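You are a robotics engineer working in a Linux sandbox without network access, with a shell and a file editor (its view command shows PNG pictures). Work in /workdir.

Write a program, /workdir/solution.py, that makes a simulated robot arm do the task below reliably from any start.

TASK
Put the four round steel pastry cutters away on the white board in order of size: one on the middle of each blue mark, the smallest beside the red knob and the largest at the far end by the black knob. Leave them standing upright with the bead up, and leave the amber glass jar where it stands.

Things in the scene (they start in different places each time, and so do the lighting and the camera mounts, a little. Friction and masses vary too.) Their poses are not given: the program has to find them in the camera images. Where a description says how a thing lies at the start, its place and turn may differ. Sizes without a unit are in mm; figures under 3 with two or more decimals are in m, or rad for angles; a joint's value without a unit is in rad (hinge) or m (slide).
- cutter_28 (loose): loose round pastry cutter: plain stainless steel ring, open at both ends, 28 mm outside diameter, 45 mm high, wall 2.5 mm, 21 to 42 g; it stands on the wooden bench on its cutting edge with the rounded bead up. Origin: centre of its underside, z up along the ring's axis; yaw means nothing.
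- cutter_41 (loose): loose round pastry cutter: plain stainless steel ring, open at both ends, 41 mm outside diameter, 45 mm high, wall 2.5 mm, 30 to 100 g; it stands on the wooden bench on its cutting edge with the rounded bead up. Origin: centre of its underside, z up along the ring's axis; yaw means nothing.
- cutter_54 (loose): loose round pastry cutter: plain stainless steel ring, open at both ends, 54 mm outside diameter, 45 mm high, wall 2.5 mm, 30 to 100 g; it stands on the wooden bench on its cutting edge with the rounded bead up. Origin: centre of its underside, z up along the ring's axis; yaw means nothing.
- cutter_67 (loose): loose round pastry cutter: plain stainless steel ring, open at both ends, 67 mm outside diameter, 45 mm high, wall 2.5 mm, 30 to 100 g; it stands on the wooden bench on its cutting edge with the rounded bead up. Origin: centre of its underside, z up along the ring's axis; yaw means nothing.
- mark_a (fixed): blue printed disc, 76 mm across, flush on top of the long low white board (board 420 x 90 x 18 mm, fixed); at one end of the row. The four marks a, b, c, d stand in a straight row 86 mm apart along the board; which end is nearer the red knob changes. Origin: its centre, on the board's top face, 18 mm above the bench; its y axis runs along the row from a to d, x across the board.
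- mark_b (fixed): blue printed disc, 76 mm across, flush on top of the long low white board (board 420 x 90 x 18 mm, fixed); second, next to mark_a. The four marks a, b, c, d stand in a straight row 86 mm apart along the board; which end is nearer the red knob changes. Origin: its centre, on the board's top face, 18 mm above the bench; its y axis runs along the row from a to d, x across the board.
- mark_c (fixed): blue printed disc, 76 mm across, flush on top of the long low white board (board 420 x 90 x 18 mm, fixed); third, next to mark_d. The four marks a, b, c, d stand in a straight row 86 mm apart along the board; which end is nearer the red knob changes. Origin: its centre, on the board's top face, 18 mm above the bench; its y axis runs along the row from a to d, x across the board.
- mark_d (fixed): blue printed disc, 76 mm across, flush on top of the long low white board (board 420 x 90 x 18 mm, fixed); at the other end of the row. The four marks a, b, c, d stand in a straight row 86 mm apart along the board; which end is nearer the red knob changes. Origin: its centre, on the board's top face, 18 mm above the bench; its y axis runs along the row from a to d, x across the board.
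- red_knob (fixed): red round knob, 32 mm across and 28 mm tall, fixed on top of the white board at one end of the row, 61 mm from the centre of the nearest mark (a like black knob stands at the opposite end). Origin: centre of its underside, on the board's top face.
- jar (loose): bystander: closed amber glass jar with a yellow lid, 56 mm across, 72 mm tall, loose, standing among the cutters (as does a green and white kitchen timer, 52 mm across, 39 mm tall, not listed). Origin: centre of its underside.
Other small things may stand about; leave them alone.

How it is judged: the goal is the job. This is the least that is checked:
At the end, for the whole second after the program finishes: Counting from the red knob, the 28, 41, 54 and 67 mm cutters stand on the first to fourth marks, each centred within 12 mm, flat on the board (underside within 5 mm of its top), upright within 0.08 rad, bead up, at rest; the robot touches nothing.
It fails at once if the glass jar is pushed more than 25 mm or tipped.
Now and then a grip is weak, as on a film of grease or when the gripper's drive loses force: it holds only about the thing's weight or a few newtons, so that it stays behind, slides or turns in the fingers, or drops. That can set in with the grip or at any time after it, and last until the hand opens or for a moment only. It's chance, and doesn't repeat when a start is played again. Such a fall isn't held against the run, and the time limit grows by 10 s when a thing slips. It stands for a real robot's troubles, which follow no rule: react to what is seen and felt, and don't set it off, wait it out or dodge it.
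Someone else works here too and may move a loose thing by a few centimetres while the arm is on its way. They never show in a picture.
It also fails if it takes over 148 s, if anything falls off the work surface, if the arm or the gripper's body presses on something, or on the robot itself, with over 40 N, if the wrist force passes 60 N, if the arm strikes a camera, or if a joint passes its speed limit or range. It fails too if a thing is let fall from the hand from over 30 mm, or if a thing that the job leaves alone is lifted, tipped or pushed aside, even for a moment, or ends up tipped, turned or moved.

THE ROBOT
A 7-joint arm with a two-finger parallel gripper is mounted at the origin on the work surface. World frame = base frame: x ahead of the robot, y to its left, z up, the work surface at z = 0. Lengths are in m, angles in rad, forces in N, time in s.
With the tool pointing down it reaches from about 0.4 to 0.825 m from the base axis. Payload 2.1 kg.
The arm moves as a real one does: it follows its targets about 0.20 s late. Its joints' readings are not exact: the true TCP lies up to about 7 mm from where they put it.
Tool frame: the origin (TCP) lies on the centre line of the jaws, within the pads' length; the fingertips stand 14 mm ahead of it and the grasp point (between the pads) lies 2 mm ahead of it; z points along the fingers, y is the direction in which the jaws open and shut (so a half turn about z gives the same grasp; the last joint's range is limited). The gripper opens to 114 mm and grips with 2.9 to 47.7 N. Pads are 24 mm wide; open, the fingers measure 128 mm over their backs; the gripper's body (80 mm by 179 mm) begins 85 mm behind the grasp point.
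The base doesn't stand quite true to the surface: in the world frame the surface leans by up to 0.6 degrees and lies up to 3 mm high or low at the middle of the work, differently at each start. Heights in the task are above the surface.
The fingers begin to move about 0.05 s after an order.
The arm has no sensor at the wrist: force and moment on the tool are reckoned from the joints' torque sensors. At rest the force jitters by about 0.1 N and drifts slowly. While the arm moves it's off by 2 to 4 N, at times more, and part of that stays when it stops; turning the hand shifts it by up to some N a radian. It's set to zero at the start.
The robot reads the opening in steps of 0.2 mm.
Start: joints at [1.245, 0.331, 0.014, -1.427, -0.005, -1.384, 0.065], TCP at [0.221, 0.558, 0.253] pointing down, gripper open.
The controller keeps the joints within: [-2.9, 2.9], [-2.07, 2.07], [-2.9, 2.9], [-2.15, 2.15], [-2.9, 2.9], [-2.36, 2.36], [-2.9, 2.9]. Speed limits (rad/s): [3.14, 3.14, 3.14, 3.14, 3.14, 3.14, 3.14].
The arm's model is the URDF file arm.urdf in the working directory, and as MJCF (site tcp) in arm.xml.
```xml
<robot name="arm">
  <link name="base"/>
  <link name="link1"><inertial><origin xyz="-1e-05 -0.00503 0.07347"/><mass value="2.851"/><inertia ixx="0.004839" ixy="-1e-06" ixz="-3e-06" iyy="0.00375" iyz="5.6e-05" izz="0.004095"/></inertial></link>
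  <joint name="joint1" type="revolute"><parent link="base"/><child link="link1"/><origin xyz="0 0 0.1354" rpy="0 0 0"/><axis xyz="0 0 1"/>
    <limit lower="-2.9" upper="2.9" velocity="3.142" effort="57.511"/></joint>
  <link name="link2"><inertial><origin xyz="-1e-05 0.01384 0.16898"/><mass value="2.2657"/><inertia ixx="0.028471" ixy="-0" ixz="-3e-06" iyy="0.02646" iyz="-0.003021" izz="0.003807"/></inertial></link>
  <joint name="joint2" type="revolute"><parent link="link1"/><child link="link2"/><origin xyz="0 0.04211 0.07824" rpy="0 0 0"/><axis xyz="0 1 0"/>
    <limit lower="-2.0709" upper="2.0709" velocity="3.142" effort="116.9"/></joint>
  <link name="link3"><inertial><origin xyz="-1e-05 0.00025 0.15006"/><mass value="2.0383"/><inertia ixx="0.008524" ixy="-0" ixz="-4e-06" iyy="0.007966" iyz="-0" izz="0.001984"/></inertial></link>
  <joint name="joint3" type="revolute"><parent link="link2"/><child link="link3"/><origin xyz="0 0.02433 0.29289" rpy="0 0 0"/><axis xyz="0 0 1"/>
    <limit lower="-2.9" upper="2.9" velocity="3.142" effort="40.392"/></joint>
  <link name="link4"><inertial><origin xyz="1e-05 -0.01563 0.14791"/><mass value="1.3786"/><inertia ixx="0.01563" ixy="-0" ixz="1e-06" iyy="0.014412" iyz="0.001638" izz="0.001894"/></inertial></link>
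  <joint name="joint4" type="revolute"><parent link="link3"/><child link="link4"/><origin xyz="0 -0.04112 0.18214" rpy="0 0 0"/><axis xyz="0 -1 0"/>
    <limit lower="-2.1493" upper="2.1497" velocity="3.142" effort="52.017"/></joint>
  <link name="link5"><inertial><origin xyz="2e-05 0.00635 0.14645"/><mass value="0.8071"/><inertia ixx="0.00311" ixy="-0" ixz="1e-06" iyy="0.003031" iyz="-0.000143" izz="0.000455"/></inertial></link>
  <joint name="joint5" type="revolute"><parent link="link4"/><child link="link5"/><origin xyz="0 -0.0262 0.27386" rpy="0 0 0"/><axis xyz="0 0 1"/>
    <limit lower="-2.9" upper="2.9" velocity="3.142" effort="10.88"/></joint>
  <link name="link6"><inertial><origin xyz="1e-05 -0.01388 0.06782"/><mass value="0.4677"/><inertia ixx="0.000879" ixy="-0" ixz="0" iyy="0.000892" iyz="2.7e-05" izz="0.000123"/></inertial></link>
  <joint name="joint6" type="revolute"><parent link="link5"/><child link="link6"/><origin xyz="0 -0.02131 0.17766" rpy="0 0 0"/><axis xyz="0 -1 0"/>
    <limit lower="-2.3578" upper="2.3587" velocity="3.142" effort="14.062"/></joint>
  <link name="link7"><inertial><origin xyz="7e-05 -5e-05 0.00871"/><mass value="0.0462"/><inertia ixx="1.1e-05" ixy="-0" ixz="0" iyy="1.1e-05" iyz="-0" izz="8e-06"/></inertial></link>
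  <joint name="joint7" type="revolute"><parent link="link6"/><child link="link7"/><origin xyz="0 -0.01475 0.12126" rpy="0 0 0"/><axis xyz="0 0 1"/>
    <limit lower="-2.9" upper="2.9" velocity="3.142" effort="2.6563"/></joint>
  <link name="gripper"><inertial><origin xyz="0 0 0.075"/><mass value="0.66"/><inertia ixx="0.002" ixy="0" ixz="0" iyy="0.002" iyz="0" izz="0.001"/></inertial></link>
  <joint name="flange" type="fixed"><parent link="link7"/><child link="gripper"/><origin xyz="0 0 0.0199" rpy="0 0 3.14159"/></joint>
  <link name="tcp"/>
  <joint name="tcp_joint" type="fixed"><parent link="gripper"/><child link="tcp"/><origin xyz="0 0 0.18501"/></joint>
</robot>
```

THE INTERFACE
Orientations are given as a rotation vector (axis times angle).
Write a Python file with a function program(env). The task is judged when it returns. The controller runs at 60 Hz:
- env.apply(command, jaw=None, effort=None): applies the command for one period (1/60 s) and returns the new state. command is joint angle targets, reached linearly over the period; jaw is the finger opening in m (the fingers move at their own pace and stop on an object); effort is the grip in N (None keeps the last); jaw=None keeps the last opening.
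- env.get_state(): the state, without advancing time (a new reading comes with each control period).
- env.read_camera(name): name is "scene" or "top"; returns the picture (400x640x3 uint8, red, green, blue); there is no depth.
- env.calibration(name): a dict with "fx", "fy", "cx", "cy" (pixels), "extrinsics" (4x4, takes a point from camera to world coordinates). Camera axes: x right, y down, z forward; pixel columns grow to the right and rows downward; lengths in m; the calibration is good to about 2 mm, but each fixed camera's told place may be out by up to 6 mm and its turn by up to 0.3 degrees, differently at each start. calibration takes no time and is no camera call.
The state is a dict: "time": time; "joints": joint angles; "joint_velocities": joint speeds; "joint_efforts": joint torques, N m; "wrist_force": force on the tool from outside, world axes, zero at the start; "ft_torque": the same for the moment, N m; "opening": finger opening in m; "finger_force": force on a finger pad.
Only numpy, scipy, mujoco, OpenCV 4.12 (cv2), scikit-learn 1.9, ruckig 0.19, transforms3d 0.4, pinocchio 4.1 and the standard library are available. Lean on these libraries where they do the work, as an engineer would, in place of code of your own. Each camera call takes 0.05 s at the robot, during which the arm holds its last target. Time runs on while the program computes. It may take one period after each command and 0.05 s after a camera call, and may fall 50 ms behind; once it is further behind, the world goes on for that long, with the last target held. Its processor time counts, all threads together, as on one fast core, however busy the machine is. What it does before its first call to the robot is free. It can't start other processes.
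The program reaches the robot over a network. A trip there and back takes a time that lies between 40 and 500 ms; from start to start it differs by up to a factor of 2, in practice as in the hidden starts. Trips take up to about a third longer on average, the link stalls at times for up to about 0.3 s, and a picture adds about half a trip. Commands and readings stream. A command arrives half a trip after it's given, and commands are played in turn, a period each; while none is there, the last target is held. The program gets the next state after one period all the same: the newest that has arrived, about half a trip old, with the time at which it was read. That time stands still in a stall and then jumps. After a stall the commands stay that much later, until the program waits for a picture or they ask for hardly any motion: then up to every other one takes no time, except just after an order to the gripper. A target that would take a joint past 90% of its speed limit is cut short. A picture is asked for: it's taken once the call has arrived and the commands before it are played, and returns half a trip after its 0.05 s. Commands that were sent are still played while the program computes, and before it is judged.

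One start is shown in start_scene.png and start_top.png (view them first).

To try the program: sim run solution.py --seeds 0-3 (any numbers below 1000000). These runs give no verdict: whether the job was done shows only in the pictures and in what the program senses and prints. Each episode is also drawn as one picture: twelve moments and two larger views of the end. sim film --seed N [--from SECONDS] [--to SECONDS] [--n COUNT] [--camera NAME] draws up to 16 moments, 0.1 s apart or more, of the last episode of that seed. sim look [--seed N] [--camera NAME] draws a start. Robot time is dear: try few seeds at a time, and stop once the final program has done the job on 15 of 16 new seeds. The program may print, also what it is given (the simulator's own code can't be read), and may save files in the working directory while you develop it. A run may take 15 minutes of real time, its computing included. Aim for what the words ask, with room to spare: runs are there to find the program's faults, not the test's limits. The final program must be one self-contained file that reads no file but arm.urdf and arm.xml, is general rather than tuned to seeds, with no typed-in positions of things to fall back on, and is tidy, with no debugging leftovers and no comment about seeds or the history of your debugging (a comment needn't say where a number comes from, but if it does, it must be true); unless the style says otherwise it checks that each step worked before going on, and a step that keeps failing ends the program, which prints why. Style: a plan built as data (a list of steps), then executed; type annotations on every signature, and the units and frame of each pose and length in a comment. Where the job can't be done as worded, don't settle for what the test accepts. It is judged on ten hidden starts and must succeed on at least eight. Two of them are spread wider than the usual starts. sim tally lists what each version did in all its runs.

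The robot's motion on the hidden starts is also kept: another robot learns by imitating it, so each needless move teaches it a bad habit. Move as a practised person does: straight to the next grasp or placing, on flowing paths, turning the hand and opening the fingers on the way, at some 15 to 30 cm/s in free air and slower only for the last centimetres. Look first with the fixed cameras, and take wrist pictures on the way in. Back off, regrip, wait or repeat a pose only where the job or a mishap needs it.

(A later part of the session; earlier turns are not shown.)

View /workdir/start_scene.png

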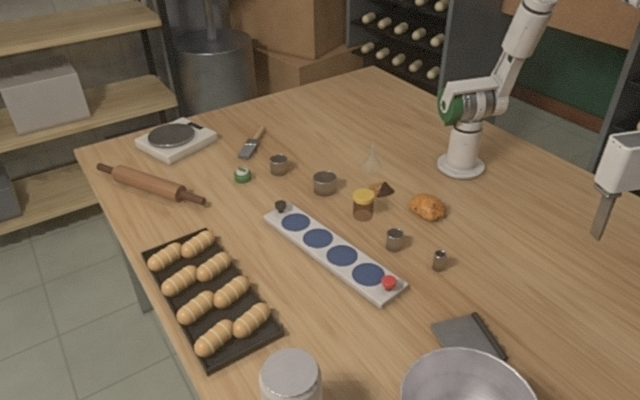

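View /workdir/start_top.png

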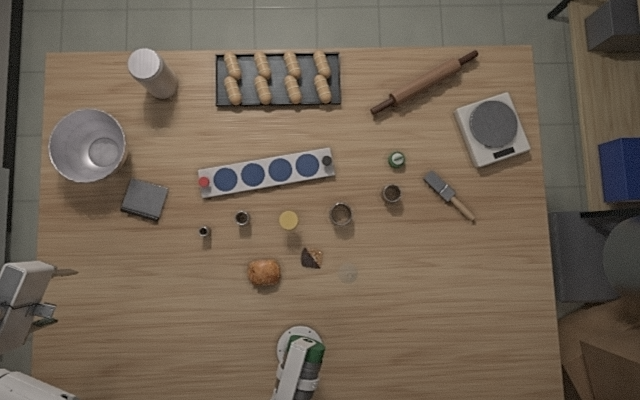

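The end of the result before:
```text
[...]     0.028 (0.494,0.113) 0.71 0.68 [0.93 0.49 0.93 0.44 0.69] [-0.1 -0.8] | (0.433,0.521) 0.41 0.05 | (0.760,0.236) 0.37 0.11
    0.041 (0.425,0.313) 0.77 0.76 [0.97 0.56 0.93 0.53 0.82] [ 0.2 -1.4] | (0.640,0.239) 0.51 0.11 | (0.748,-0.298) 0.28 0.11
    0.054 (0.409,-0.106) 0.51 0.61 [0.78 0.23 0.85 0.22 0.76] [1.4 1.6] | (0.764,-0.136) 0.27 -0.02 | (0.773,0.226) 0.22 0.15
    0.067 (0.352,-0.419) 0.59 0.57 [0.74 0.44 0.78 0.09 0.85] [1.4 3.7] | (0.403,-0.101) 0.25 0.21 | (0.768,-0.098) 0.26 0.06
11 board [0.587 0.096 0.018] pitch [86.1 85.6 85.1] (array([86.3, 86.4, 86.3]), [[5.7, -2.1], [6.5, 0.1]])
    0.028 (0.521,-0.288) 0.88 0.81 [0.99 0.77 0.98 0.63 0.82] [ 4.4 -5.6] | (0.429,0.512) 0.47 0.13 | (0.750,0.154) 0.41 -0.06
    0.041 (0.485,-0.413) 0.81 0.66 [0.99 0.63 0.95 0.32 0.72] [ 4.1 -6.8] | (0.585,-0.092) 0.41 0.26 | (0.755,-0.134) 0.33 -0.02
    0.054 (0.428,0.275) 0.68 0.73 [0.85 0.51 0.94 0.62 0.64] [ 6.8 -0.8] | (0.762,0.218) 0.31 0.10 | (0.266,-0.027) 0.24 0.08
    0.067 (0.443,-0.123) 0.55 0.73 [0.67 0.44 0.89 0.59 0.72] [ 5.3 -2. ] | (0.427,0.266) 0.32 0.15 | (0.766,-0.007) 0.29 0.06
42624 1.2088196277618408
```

```bash
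cd /workdir; sed '/^if __name__/,$d' per.py > exp.py; cat >> exp.py <<'E'
import mujoco
from scipy.spatial.transform import Rotation as Ro
M=mujoco.MjModel.from_xml_path('/workdir/arm.xml'); Dt=mujoco.MjData(M)
def fk(q):
    Dt.qpos[:]=q; mujoco.mj_kinematics(M,Dt); mujoco.mj_comPos(M,Dt); return Dt.site_xpos[0].copy(),Dt.site_xmat[0].reshape(3,3).copy()
def ik(q,p):
    y=np.array([np.cos(p[3]),np.sin(p[3]),0]); z=np.array([0,0,-1.]); G=np.c_[np.cross(y,z),y,z]
    for i in range(3):
        x,R=fk(q); J=np.zeros((6,7)); mujoco.mj_jacSite(M,Dt,J[:3],J[3:],0)
        e=np.r_[p[:3]-x,.5*np.cross(R.T,G.T).sum(0)]
        Ji=J.T@np.linalg.inv(J@J.T+1e-5*np.eye(6)); n=np.zeros(7); n[2]=-.02*q[2]
        q=q+Ji@e+n-Ji@J@n
    return q
def program(env):
    log=[];pics=[]
    cal={c:env.calibration(c) for c in('top','scene')}
    def pic(tag):
        for c in('top','scene'): pics.append((tag,c,env.read_camera(c),env.get_state()))
    pic('start')
    vt,vs=[View(Cam(cal[p[1]]),p[2]) for p in pics]
    mt,ms=marks(vt),marks(vs); rings=[]
    C=grid(np.array([.45,0,0]),.45,.003); C=C[(C[:,0]>.33)&(C[:,0]<.6)]
    for D in DI:
        r=D/2; sc=np.concatenate([sum(rim(vt,c,r))/2 for c in np.array_split(C,20)])
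        c,s1=refine(lambda C:sum(rim(vt,C,r))/2,C[sc.argmax()],.003)
        c2,s2=refine(lambda C:(sum(rim(vs,C,r))+body(vs,C,r))/3,c+(ms-mt).mean(0),.008)
        rings.append((c+c2)/2)
    mk=(mt+ms)/2
    q=env.get_state()['joints']; x,R=fk(q); S=dict(q=q,p=np.r_[x,np.arctan2(R[1,1],R[0,1])]); print(S,R)
    def go(p,T,jaw=None,eff=None,tag=''):
        p0=S['p']; p=np.array(p); n=int(T*60)
        for i in range(1,n+1):
            u=i/n; u=u**3*(10-15*u+6*u*u); S['p']=p0+(p-p0)*u; S['q']=ik(S['q'],S['p'])
            st=env.apply(S['q'],jaw,eff); log.append((tag,S['p'],S['q'],fk(st['joints'])[0],st))
    y0=round(S['p'][3]/np.pi)*np.pi
    for k,(D,c,m) in enumerate(zip(DI,rings,mk)):
        yaw=y0+[-.6,0,-1.2,.6][k]; j=D+.035
        go([*c[:2],.13,yaw],2.5,j,12); go([*c[:2],.08,yaw],.7); go(S['p'],.3,tag='hov');pic(f'hover{k}')
        go([*c[:2],.032,yaw],1,tag='down'); go(S['p'],.3,tag='down');pic(f'down{k}'); go(S['p'],1,0,12,tag='close'); pic(f'grip{k}')
        go([*c[:2],.13,yaw],1,tag='lift'); go([*m[:2],.13,yaw],1.7,tag='carry');go([*m[:2],.065,yaw],1,tag='carry'); go(S['p'],.3);pic(f'over{k}')
        go([*m[:2],.044,yaw],1.2,tag='place'); go(S['p'],.4,tag='place'); go(S['p'],.6,D+.016,tag='open'); go([*m[:2],.13,yaw],1)
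    go([.35,.4,.2,yaw],2); go(S['p'],.3); pic('end')
    import os
    pickle.dump(dict(cal=cal,log=log,pics=pics,rings=rings,mk=mk),open(f'/workdir/data/e{len([f for f in os.listdir("/workdir/data") if f[0]=="e"])}.pkl','wb'))
E
sim run exp.py --seeds 2; ls data
```

```text
seed 2: ran (64.61 s, 0.64 s of it while the program computed)
  peaks (forces smoothed over 0.04 s; joint_speed as a share of its limit): {'wrist_N': 21.5, 'joint_speed': 0.59}; upsets: ['cutter_28 was moved 19 mm at 2.9 s']
  printed:
    {'q': array([ 1.24490924,  0.33479379,  0.0172387 , -1.42719955, -0.00458705,
           -1.38367725,  0.06663578]), 'p': array([ 0.21934192,  0.55890071,  0.24992271, -0.37536646])} [[ 3.66607033e-01  9.30372966e-01 -2.32974017e-03]
     [ 9.30366861e-01 -3.66613357e-01 -3.48575246e-03]
     [-4.09716372e-03 -8.89611679e-04 -9.99991211e-01]]
seed 2 drawn, picture: /workdir/pics/film_13_2.png
1 run
e0.pkl
s0.pkl
s1.pkl
s10.pkl
s11.pkl
s2.pkl
s3.pkl
s4.pkl
s5.pkl
s6.pkl
s7.pkl
s8.pkl
s9.pkl
```

View /workdir/pics/film_13_2.png

```bash
cd /workdir; cat > ve.py <<'E'
from exp import *
d=pickle.load(open('data/e0.pkl','rb'))
for c in('top','scene'):
    cam=Cam(d['cal'][c]); ims=[]
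    for tag,cc,im,st in d['pics']:
        if cc!=c or tag in('start','end'): continue
        u=cam.project(fk(st['joints'])[0]); 
        p=cv2.getRectSubPix(im,(110,110),(float(round(u[0])+.5),float(round(u[1])-(19.5 if c=='scene' else .5))))
        p=cv2.resize(p[...,::-1],None,fx=4,fy=4,interpolation=cv2.INTER_CUBIC); cv2.putText(p,tag,(5,20),0,.7,(0,255,0),2); ims.append(p)
    cv2.imwrite(f'pics/e_{c}.png',np.vstack([np.hstack(ims[i:i+4]) for i in range(0,16,4)]))
np.set_printoptions(suppress=True,linewidth=200)
for i,(tag,p,q,x,st) in enumerate(d['log']):
    if i%6==0 and 800<i<1600: print(tag,round(st['time'],2),(p[:3]*1e3).round(1),((x-p[:3])*1e3).round(1),st['wrist_force'].round(1),round(st['opening']*1e3,1),round(st['finger_force'],1))
E
python3 ve.py
```

View /workdir/pics/e_scene.png

View /workdir/pics/e_top.png

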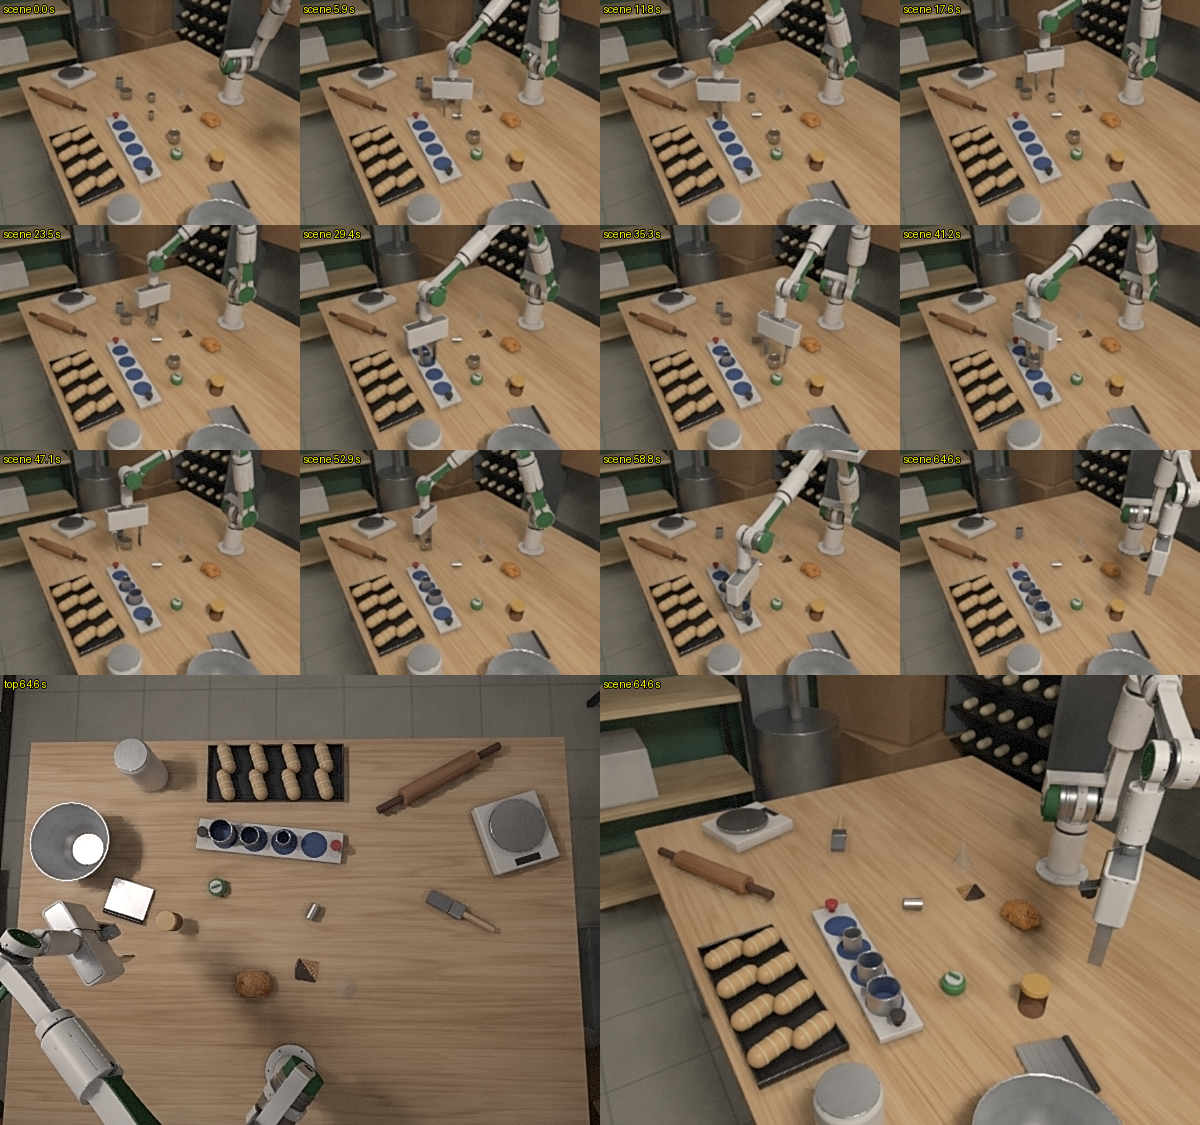

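```text
 16.13 [618.7 -64.7 130. ] [ 8.2  4.5 -0.4] [-0.5 -0.  -0.4] 70.7 0.0
 16.23 [612.1 -68.1 130. ] [15.   7.7  1. ] [ 0.9 -0.8 -0.4] 75.3 0.0
 16.33 [603.2 -72.7 130. ] [21.4 11.   1.4] [ 0.9  0.3 -0.6] 76.0 0.0
 16.43 [592.1 -78.4 130. ] [27.5 14.4  0.9] [ 1.5  0.9 -0.5] 76.0 0.0
 16.53 [579.1 -85.2 130. ] [33.6 17.8  0.5] [ 1.6 -0.4 -0.4] 76.0 0.0
 16.63 [564.3 -92.9 130. ] [39.6 21.1  0.3] [ 0.8 -0.1 -0.2] 76.0 0.0
 16.73 [ 548.1 -101.3  130. ] [45.2 23.8  0.4] [ 1.1 -0.7 -0.5] 76.0 0.0
 16.83 [ 530.8 -110.3  130. ] [49.8 26.   0.5] [ 0.8 -0.3  0.1] 76.0 0.0
 16.93 [ 513.  -119.5  130. ] [53.3 27.7  0.7] [ 0.7 -0.4  0.7] 76.0 0.0
 17.03 [ 494.9 -128.9  130. ] [55.5 28.7  0.8] [ 1.  -0.3 -1.6] 76.0 0.0
 17.13 [ 477.2 -138.1  130. ] [56.3 28.9  0.9] [ 0.8 -0.3 -1.1] 76.0 0.0
 17.23 [ 460.3 -146.9  130. ] [55.7 28.5  1. ] [ 1.3  0.5 -0.6] 76.0 0.0
 17.33 [ 444.5 -155.1  130. ] [53.7 27.3  1. ] [0.5 0.8 0.7] 76.0 0.0
 17.43 [ 430.2 -162.5  130. ] [50.4 25.4  1.1] [ 1.2 -0.1 -1.7] 76.0 0.0
 17.53 [ 417.8 -168.9  130. ] [45.8 23.1  1.1] [1.5 0.8 0. ] 76.0 0.0
 17.63 [ 407.5 -174.3  130. ] [39.9 20.3  1.2] [ 1.3 -0.  -0.1] 76.0 0.0
 17.73 [ 399.4 -178.5  130. ] [32.5 17.5  1.2] [ 0.9  0.5 -0.5] 76.0 0.0
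 17.83 [ 393.4 -181.6  130. ] [25.4 14.3  1.1] [ 1.3 -0.1 -0. ] 76.0 0.0
 17.93 [ 389.6 -183.6  130. ] [18.7 11.   1.1] [ 0.7 -0.  -0.9] 76.0 0.0
 18.03 [ 387.5 -184.7  130. ] [12.3  7.7  1.1] [ 1.9 -0.6  0.3] 76.0 0.0
 18.13 [ 386.7 -185.1  130. ] [7.  4.3 1. ] [1.4 1.  0.3] 76.0 0.0
 18.23 [ 386.6 -185.1  130. ] [2.9 1.3 0.7] [1.7 1.3 1.2] 76.0 0.0
 18.33 [ 386.6 -185.1  128.2] [ 0.5 -0.5  2.2] [1.2 1.3 0.8] 76.0 0.0
 18.43 [ 386.6 -185.1  121.2] [-0.1 -0.3  9. ] [0.9 1.3 1.1] 76.0 0.0
 18.53 [ 386.6 -185.1  109.4] [ 0.1  0.1 20.3] [0.7 0.8 0.7] 76.0 0.0
 18.63 [ 386.6 -185.1   96.3] [ 0.7  0.8 31.7] [-0.1  0.4  1.1] 76.0 0.0
 18.73 [ 386.6 -185.1   85.8] [ 0.9  0.6 35.6] [0.  0.5 1.1] 76.0 0.0
 18.83 [ 386.6 -185.1   80.7] [ 0.6  0.4 29.9] [0.3 0.6 1.8] 76.0 0.0
hov 18.93 [ 386.6 -185.1   80. ] [ 0.2  0.3 18.5] [ 0.6 -0.   1.3] 76.0 0.0
hov 19.03 [ 386.6 -185.1   80. ] [-0.1  0.2  8.8] [-0.4  0.   0.4] 76.0 0.0
hov 19.13 [ 386.6 -185.1   80. ] [-0.2  0.1  3.3] [-0.2  0.1  0.2] 76.0 0.0
down 19.7 [ 386.6 -185.1   80. ] [ 0.1 -0.   0.1] [0.1 0.5 0.7] 76.0 0.0
down 19.8 [ 386.6 -185.1   79.4] [ 0.  -0.   0.7] [0.1 0.5 0.8] 76.0 0.0
down 19.9 [ 386.6 -185.1   76.6] [ 0.  -0.   3.4] [0.2 0.5 0.6] 76.0 0.0
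down 20.0 [ 386.6 -185.1   71.1] [ 0.1 -0.   8.8] [0.3 0.6 0.5] 76.0 0.0
down 20.1 [ 386.6 -185.1   63.4] [ 0.1 -0.  15.3] [-0.4  0.2  0.5] 76.0 0.0
down 20.2 [ 386.6 -185.1   54.5] [ 0.2 -0.1 21.1] [-0.7  0.2  0.3] 76.0 0.0
down 20.3 [ 386.6 -185.1   45.9] [ 0.1 -0.  24.3] [-0.3 -0.2  0.7] 76.0 0.0
down 20.4 [ 386.6 -185.1   38.8] [ 0.1 -0.  24.1] [ 0.4 -0.2  0.5] 76.0 0.0
down 20.5 [ 386.6 -185.1   34.2] [ 0.  -0.  20.4] [0.7 0.1 1. ] 76.0 0.0
down 20.6 [ 386.6 -185.1   32.2] [-0.1  0.  14.3] [ 0.5 -0.1  0.7] 76.0 0.0
down 20.7 [ 386.6 -185.1   32. ] [-0.1  0.   7.9] [ 0.6 -0.3  0.8] 76.0 0.0
down 20.8 [ 386.6 -185.1   32. ] [-0.2  0.   3.5] [ 0.1 -0.4  0.7] 76.0 0.0
down 20.9 [ 386.6 -185.1   32. ] [-0.1  0.   1.3] [-0.1 -0.5  0.9] 76.0 0.0
close 21.47 [ 386.6 -185.1   32. ] [ 0. -0.  0.] [0.1 0.5 0.7] 76.0 0.0
close 21.57 [ 386.6 -185.1   32. ] [ 0. -0. -0.] [0.1 0.4 0.7] 76.0 0.0
close 21.67 [ 386.6 -185.1   32. ] [ 0. -0.  0.] [0.  0.4 0.9] 73.1 0.0
close 21.77 [ 386.6 -185.1   32. ] [ 0. -0. -0.] [0.1 0.4 0.8] 61.4 0.0
close 21.87 [ 386.6 -185.1   32. ] [ 0. -0.  0.] [0.1 0.3 0.7] 48.1 0.0
close 21.97 [ 386.6 -185.1   32. ] [ 0.1 -0.  -0. ] [ 0.3 -0.   0.8] 41.3 12.0
close 22.07 [ 386.6 -185.1   32. ] [ 0.1 -0.  -0. ] [ 0.4 -0.2  0.6] 41.3 12.0
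close 22.17 [ 386.6 -185.1   32. ] [ 0.1 -0.  -0. ] [ 0.3 -0.1  0.6] 41.3 12.0
close 22.27 [ 386.6 -185.1   32. ] [ 0.1 -0.1 -0. ] [ 0.4 -0.1  0.7] 41.3 12.0
close 22.37 [ 386.6 -185.1   32. ] [ 0.1 -0.  -0. ] [ 0.4 -0.1  0.7] 41.3 12.0
lift 22.93 [ 386.6 -185.1   32. ] [ 0.1 -0.  -0. ] [ 0.3 -0.2  0.6] 41.3 12.0
lift 23.03 [ 386.6 -185.1   33.3] [ 0.1 -0.  -1.3] [ 0.4 -0.1  0.7] 41.3 12.0
lift 23.13 [ 386.6 -185.1   39. ] [-0.  -0.1 -7. ] [ 0.2 -0.3  0.7] 41.3 12.0
lift 23.23 [ 386.6 -185.1   50.2] [ -0.2  -0.  -18.2] [ 0.3 -0.2  0.8] 41.3 12.0
lift 23.33 [ 386.6 -185.1   66. ] [ -0.3   0.1 -33.4] [ 0.3 -0.1 -0. ] 41.3 12.0
lift 23.43 [ 386.6 -185.1   84.1] [ -3.2   1.3 -46.4] [ 0.3 -1.1 -1.7] 41.3 12.0
lift 23.53 [ 386.6 -185.1  101.7] [ -2.7   1.  -52.8] [ 0.3 -0.2 -1.4] 41.3 12.0
lift 23.63 [ 386.6 -185.1  116.1] [ -0.6   0.2 -52.2] [-0.2  0.5 -2.2] 41.3 12.0
lift 23.73 [ 386.6 -185.1  125.5] [  0.4  -0.2 -44.7] [ 0.2 -1.  -1.8] 41.3 12.0
lift 23.83 [ 386.6 -185.1  129.5] [  0.6  -0.2 -32.2] [ 0.7 -0.3 -0.3] 41.3 12.0
carry 23.93 [ 386.6 -185.1  130. ] [  0.6  -0.2 -18.7] [ 0.3  0.7 -1.4] 41.3 12.0
carry 24.03 [ 387.3 -184.5  130. ] [-0.4 -0.7 -8.9] [ 0.1  0.3 -1.5] 41.3 12.0
carry 24.13 [ 390.9 -181.5  130. ] [-4.1 -3.6 -3.6] [ 0.8 -0.1 -0.7] 41.3 12.0
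carry 24.23 [ 398.6 -175.   130. ] [-12.  -10.   -1.6] [ 1.5  0.4 -0.9] 41.3 12.0
carry 24.33 [ 411.2 -164.4  130. ] [-24.4 -20.3  -0.6] [ 0.8 -0.6 -1.2] 41.3 12.0
carry 24.43 [ 428.7 -149.8  130. ] [-40.2 -33.4   0.7] [ 0.1 -0.7 -0.7] 41.3 12.0
carry 24.53 [ 450.4 -131.5  130. ] [-53.9 -46.    1. ] [-1.3 -1.7  0.2] 41.3 12.0
carry 24.63 [ 475.4 -110.5  130. ] [-65.2 -55.8   1. ] [-1.1 -1.8  0.2] 41.3 12.0
carry 24.73 [502.3 -87.9 130. ] [-75.2 -64.5   1. ] [-2.  -2.  -0.7] 41.3 12.0
carry 24.83 [529.8 -64.8 130. ] [-81.7 -70.4   1.1] [-1.  -1.2  0. ] 41.3 12.0
carry 24.93 [556.3 -42.6 130. ] [-83.8 -72.7   1.2] [-1.4 -1.4 -0.5] 41.3 12.0
carry 25.03 [580.3 -22.4 130. ] [-81.1 -69.8   1.2] [-0.9 -1.  -1.6] 41.3 12.0
carry 25.13 [600.7  -5.2 130. ] [-73.4 -61.2   1.2] [-0.3 -1.6 -0.5] 41.3 12.0
carry 25.23 [616.6   8.1 130. ] [-61.7 -52.2   1.3] [-0.1 -1.1 -0.1] 41.3 12.0
carry 25.33 [627.5  17.3 130. ] [-49.3 -40.8   1.1] [-0.2 -0.8 -0.6] 41.3 12.0
carry 25.43 [633.7  22.6 130. ] [-35.2 -27.1   0.9] [-1.1 -0.3 -0.2] 41.3 12.0
carry 25.53 [636.1  24.6 130. ] [-21.6 -14.    0.7] [-0.2 -1.5  0.5] 41.3 12.0
carry 25.63 [636.4  24.8 130. ] [-10.5  -4.5   0.6] [-0.4 -0.9 -0.8] 41.3 12.0
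carry 25.73 [636.4  24.8 129.1] [-4.2  0.6  1.2] [-0.9 -0.4 -0.9] 41.3 12.0
carry 25.83 [636.4  24.8 125.4] [-1.4  1.2  4.9] [-0.3 -0.5 -0.4] 41.3 12.0
carry 25.93 [636.4  24.8 117.9] [-0.3  0.6 12.1] [ 0.1 -0.4 -0. ] 41.3 12.0
carry 26.03 [636.4  24.8 107.5] [-0.3  0.  21.3] [ 0.6 -0.1  0.5] 41.3 12.0
carry 26.13 [636.4  24.8  95.5] [ 0.3 -0.2 30.3] [ 0.8 -0.9  0.7] 41.3 12.0
carry 26.23 [636.4  24.8  83.8] [ 2.2 -0.1 35.7] [ 0.1 -0.7  1.2] 41.3 12.0
carry 26.33 [636.4  24.8  74.2] [ 1.9  0.1 34.9] [-0.8 -0.4  0.4] 41.3 12.0
carry 26.43 [636.4  24.8  68. ] [ 1.   0.1 29.2] [ 0.3 -0.4  0.4] 41.3 12.0
carry 26.53 [636.4  24.8  65.3] [ 0.5  0.1 20.5] [-0.2 -1.8  0.3] 41.3 12.0
 26.63 [636.4  24.8  65. ] [ 0.1  0.1 11.5] [-0.6 -1.7  0.5] 41.3 12.0
 26.73 [636.4  24.8  65. ] [0.  0.1 5.1] [-0.1 -1.9  0.5] 41.3 12.0
 26.83 [636.4  24.8  65. ] [0. 0. 2.] [-0.6 -1.   1.6] 41.3 12.0
place 27.4 [636.4  24.8  65. ] [0.1 0.  0.1] [-0.6 -1.3  1.5] 41.3 12.0
place 27.5 [636.4  24.8  64.8] [0.1 0.  0.2] [-0.6 -1.3  1.5] 41.3 12.0
place 27.6 [636.4  24.8  64.1] [ 0. -0.  1.] [-0.6 -1.4  1.5] 41.3 12.0
place 27.7 [636.4  24.8  62.5] [ 0.  -0.   2.5] [-0.5 -1.2  1.5] 41.3 12.0
place 27.8 [636.4  24.8  60.2] [ 0.1 -0.   4.5] [-0.4 -1.   1.6] 41.3 12.0
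place 27.9 [636.4  24.8  57.2] [0.1 0.  6.6] [-0.6 -1.3  1.6] 41.3 12.0
place 28.0 [636.4  24.8  54. ] [ 0.1 -0.   8.2] [ 0.1 -0.7  1.1] 41.3 12.0
place 28.1 [636.4  24.8  50.8] [0.  0.  9.2] [ 0.4 -0.3  0.7] 41.3 12.0
place 28.2 [636.4  24.8  48. ] [ 0.  -0.   9.2] [ 0.4 -0.2  1.6] 41.3 12.0
place 28.3 [636.4  24.8  45.9] [-0.  -0.   8.3] [ 0.1 -0.7  0.9] 41.3 12.0
place 28.4 [636.4  24.8  44.6] [-0.   0.   7.6] [ 0.2 -0.1  7.7] 41.3 12.0
place 28.5 [636.4  24.8  44.1] [-0. -0.  8.] [-1.   0.3 14.7] 41.3 12.0
place 28.6 [636.4  24.8  44. ] [ 0.5 -0.2  8. ] [-2.3  0.6 18.9] 41.3 12.0
place 28.7 [636.4  24.8  44. ] [ 1.  -0.5  7.9] [-2.3 -0.  21.5] 41.3 12.0
place 28.8 [636.4  24.8  44. ] [ 1.3 -0.6  7.9] [-2.4  0.1 22.5] 41.3 12.0
place 28.9 [636.4  24.8  44. ] [ 1.3 -0.6  7.9] [-2.8  0.3 22.7] 41.3 12.0
open 29.0 [636.4  24.8  44. ] [ 1.3 -0.6  7.9] [-2.9  0.2 22.6] 41.3 12.0
open 29.1 [636.4  24.8  44. ] [ 1.3 -0.6  7.9] [-2.9  0.3 22.6] 41.3 12.0
open 29.2 [636.4  24.8  44. ] [ 3.5 -0.2  5.2] [ 0.6 -1.2  1.6] 43.5 0.0
open 29.3 [636.4  24.8  44. ] [-1.8 -0.6  0.5] [ 0.2 -0.5 -0.5] 53.9 0.0
open 29.4 [636.4  24.8  44. ] [-1.3 -0.3 -0.4] [-0.6  0.2  0.4] 56.6 0.0
open 29.5 [636.4  24.8  44. ] [-0.3 -0.4 -0.6] [-0.9 -0.6  1. ] 57.0 0.0
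 29.6 [636.4  24.8  44. ] [-0.1 -0.4 -0.7] [-1.2 -0.4  0.7] 57.0 0.0
 29.7 [636.4  24.8  45.1] [ 0.  -0.3 -1.7] [-0.8 -0.3  0.5] 57.0 0.0
 29.8 [636.4  24.8  50.2] [-0.  -0.2 -6.8] [-1.1 -0.5  0.6] 57.0 0.0
 29.9 [636.4  24.8  60. ] [ -0.2   0.  -16.6] [-1.2 -0.6  0.3] 57.0 0.0
 30.0 [636.4  24.8  73.8] [ -1.5   0.  -30.4] [-0.7 -0.9  0.6] 57.0 0.0
 30.1 [636.4  24.8  89.7] [ -3.8  -0.  -43.2] [ 0.5 -0.4 -1.8] 57.0 0.0
 30.2 [636.4  24.8 105.1] [ -3.2   0.  -48.2] [ 0.   0.3 -1.6] 57.0 0.0
 30.3 [636.4  24.8 117.8] [ -0.6   0.3 -46.4] [-0.2 -0.2 -1.3] 57.0 0.0
 30.4 [636.4  24.8 126.1] [  0.    0.4 -38.7] [-0.2 -0.1 -1.5] 57.0 0.0
 30.5 [636.4  24.8 129.6] [  0.3   0.4 -27.1] [-0.6 -0.3 -1.9] 57.0 0.0
 30.6 [636.4  24.8 130. ] [  0.4   0.3 -15.1] [-0.3 -0.3 -1. ] 57.0 0.0
 30.7 [636.2  24.9 130. ] [ 0.5  0.1 -6.7] [ 0.2 -0.1 -1.5] 57.0 0.0
 30.8 [635.4  25.4 130. ] [ 1.1 -0.5 -2.5] [ 0.6  0.1 -1.4] 59.2 0.0
 30.9 [633.5  26.6 130. ] [ 2.8 -1.7 -1.1] [ 0.6 -0.4 -1.2] 70.5 0.0
 31.0 [630.2  28.6 130. ] [ 5.8 -3.7 -0.6] [ 0.5 -0.7 -1.3] 83.6 0.0
 31.1 [625.4  31.5 130. ] [10.8 -6.5  0.5] [ 0.6 -0.6 -1.3] 88.4 0.0
 31.2 [618.9  35.4 130. ] [16.2 -9.4  1.5] [ 1.1 -1.  -1.1] 88.9 0.0
```

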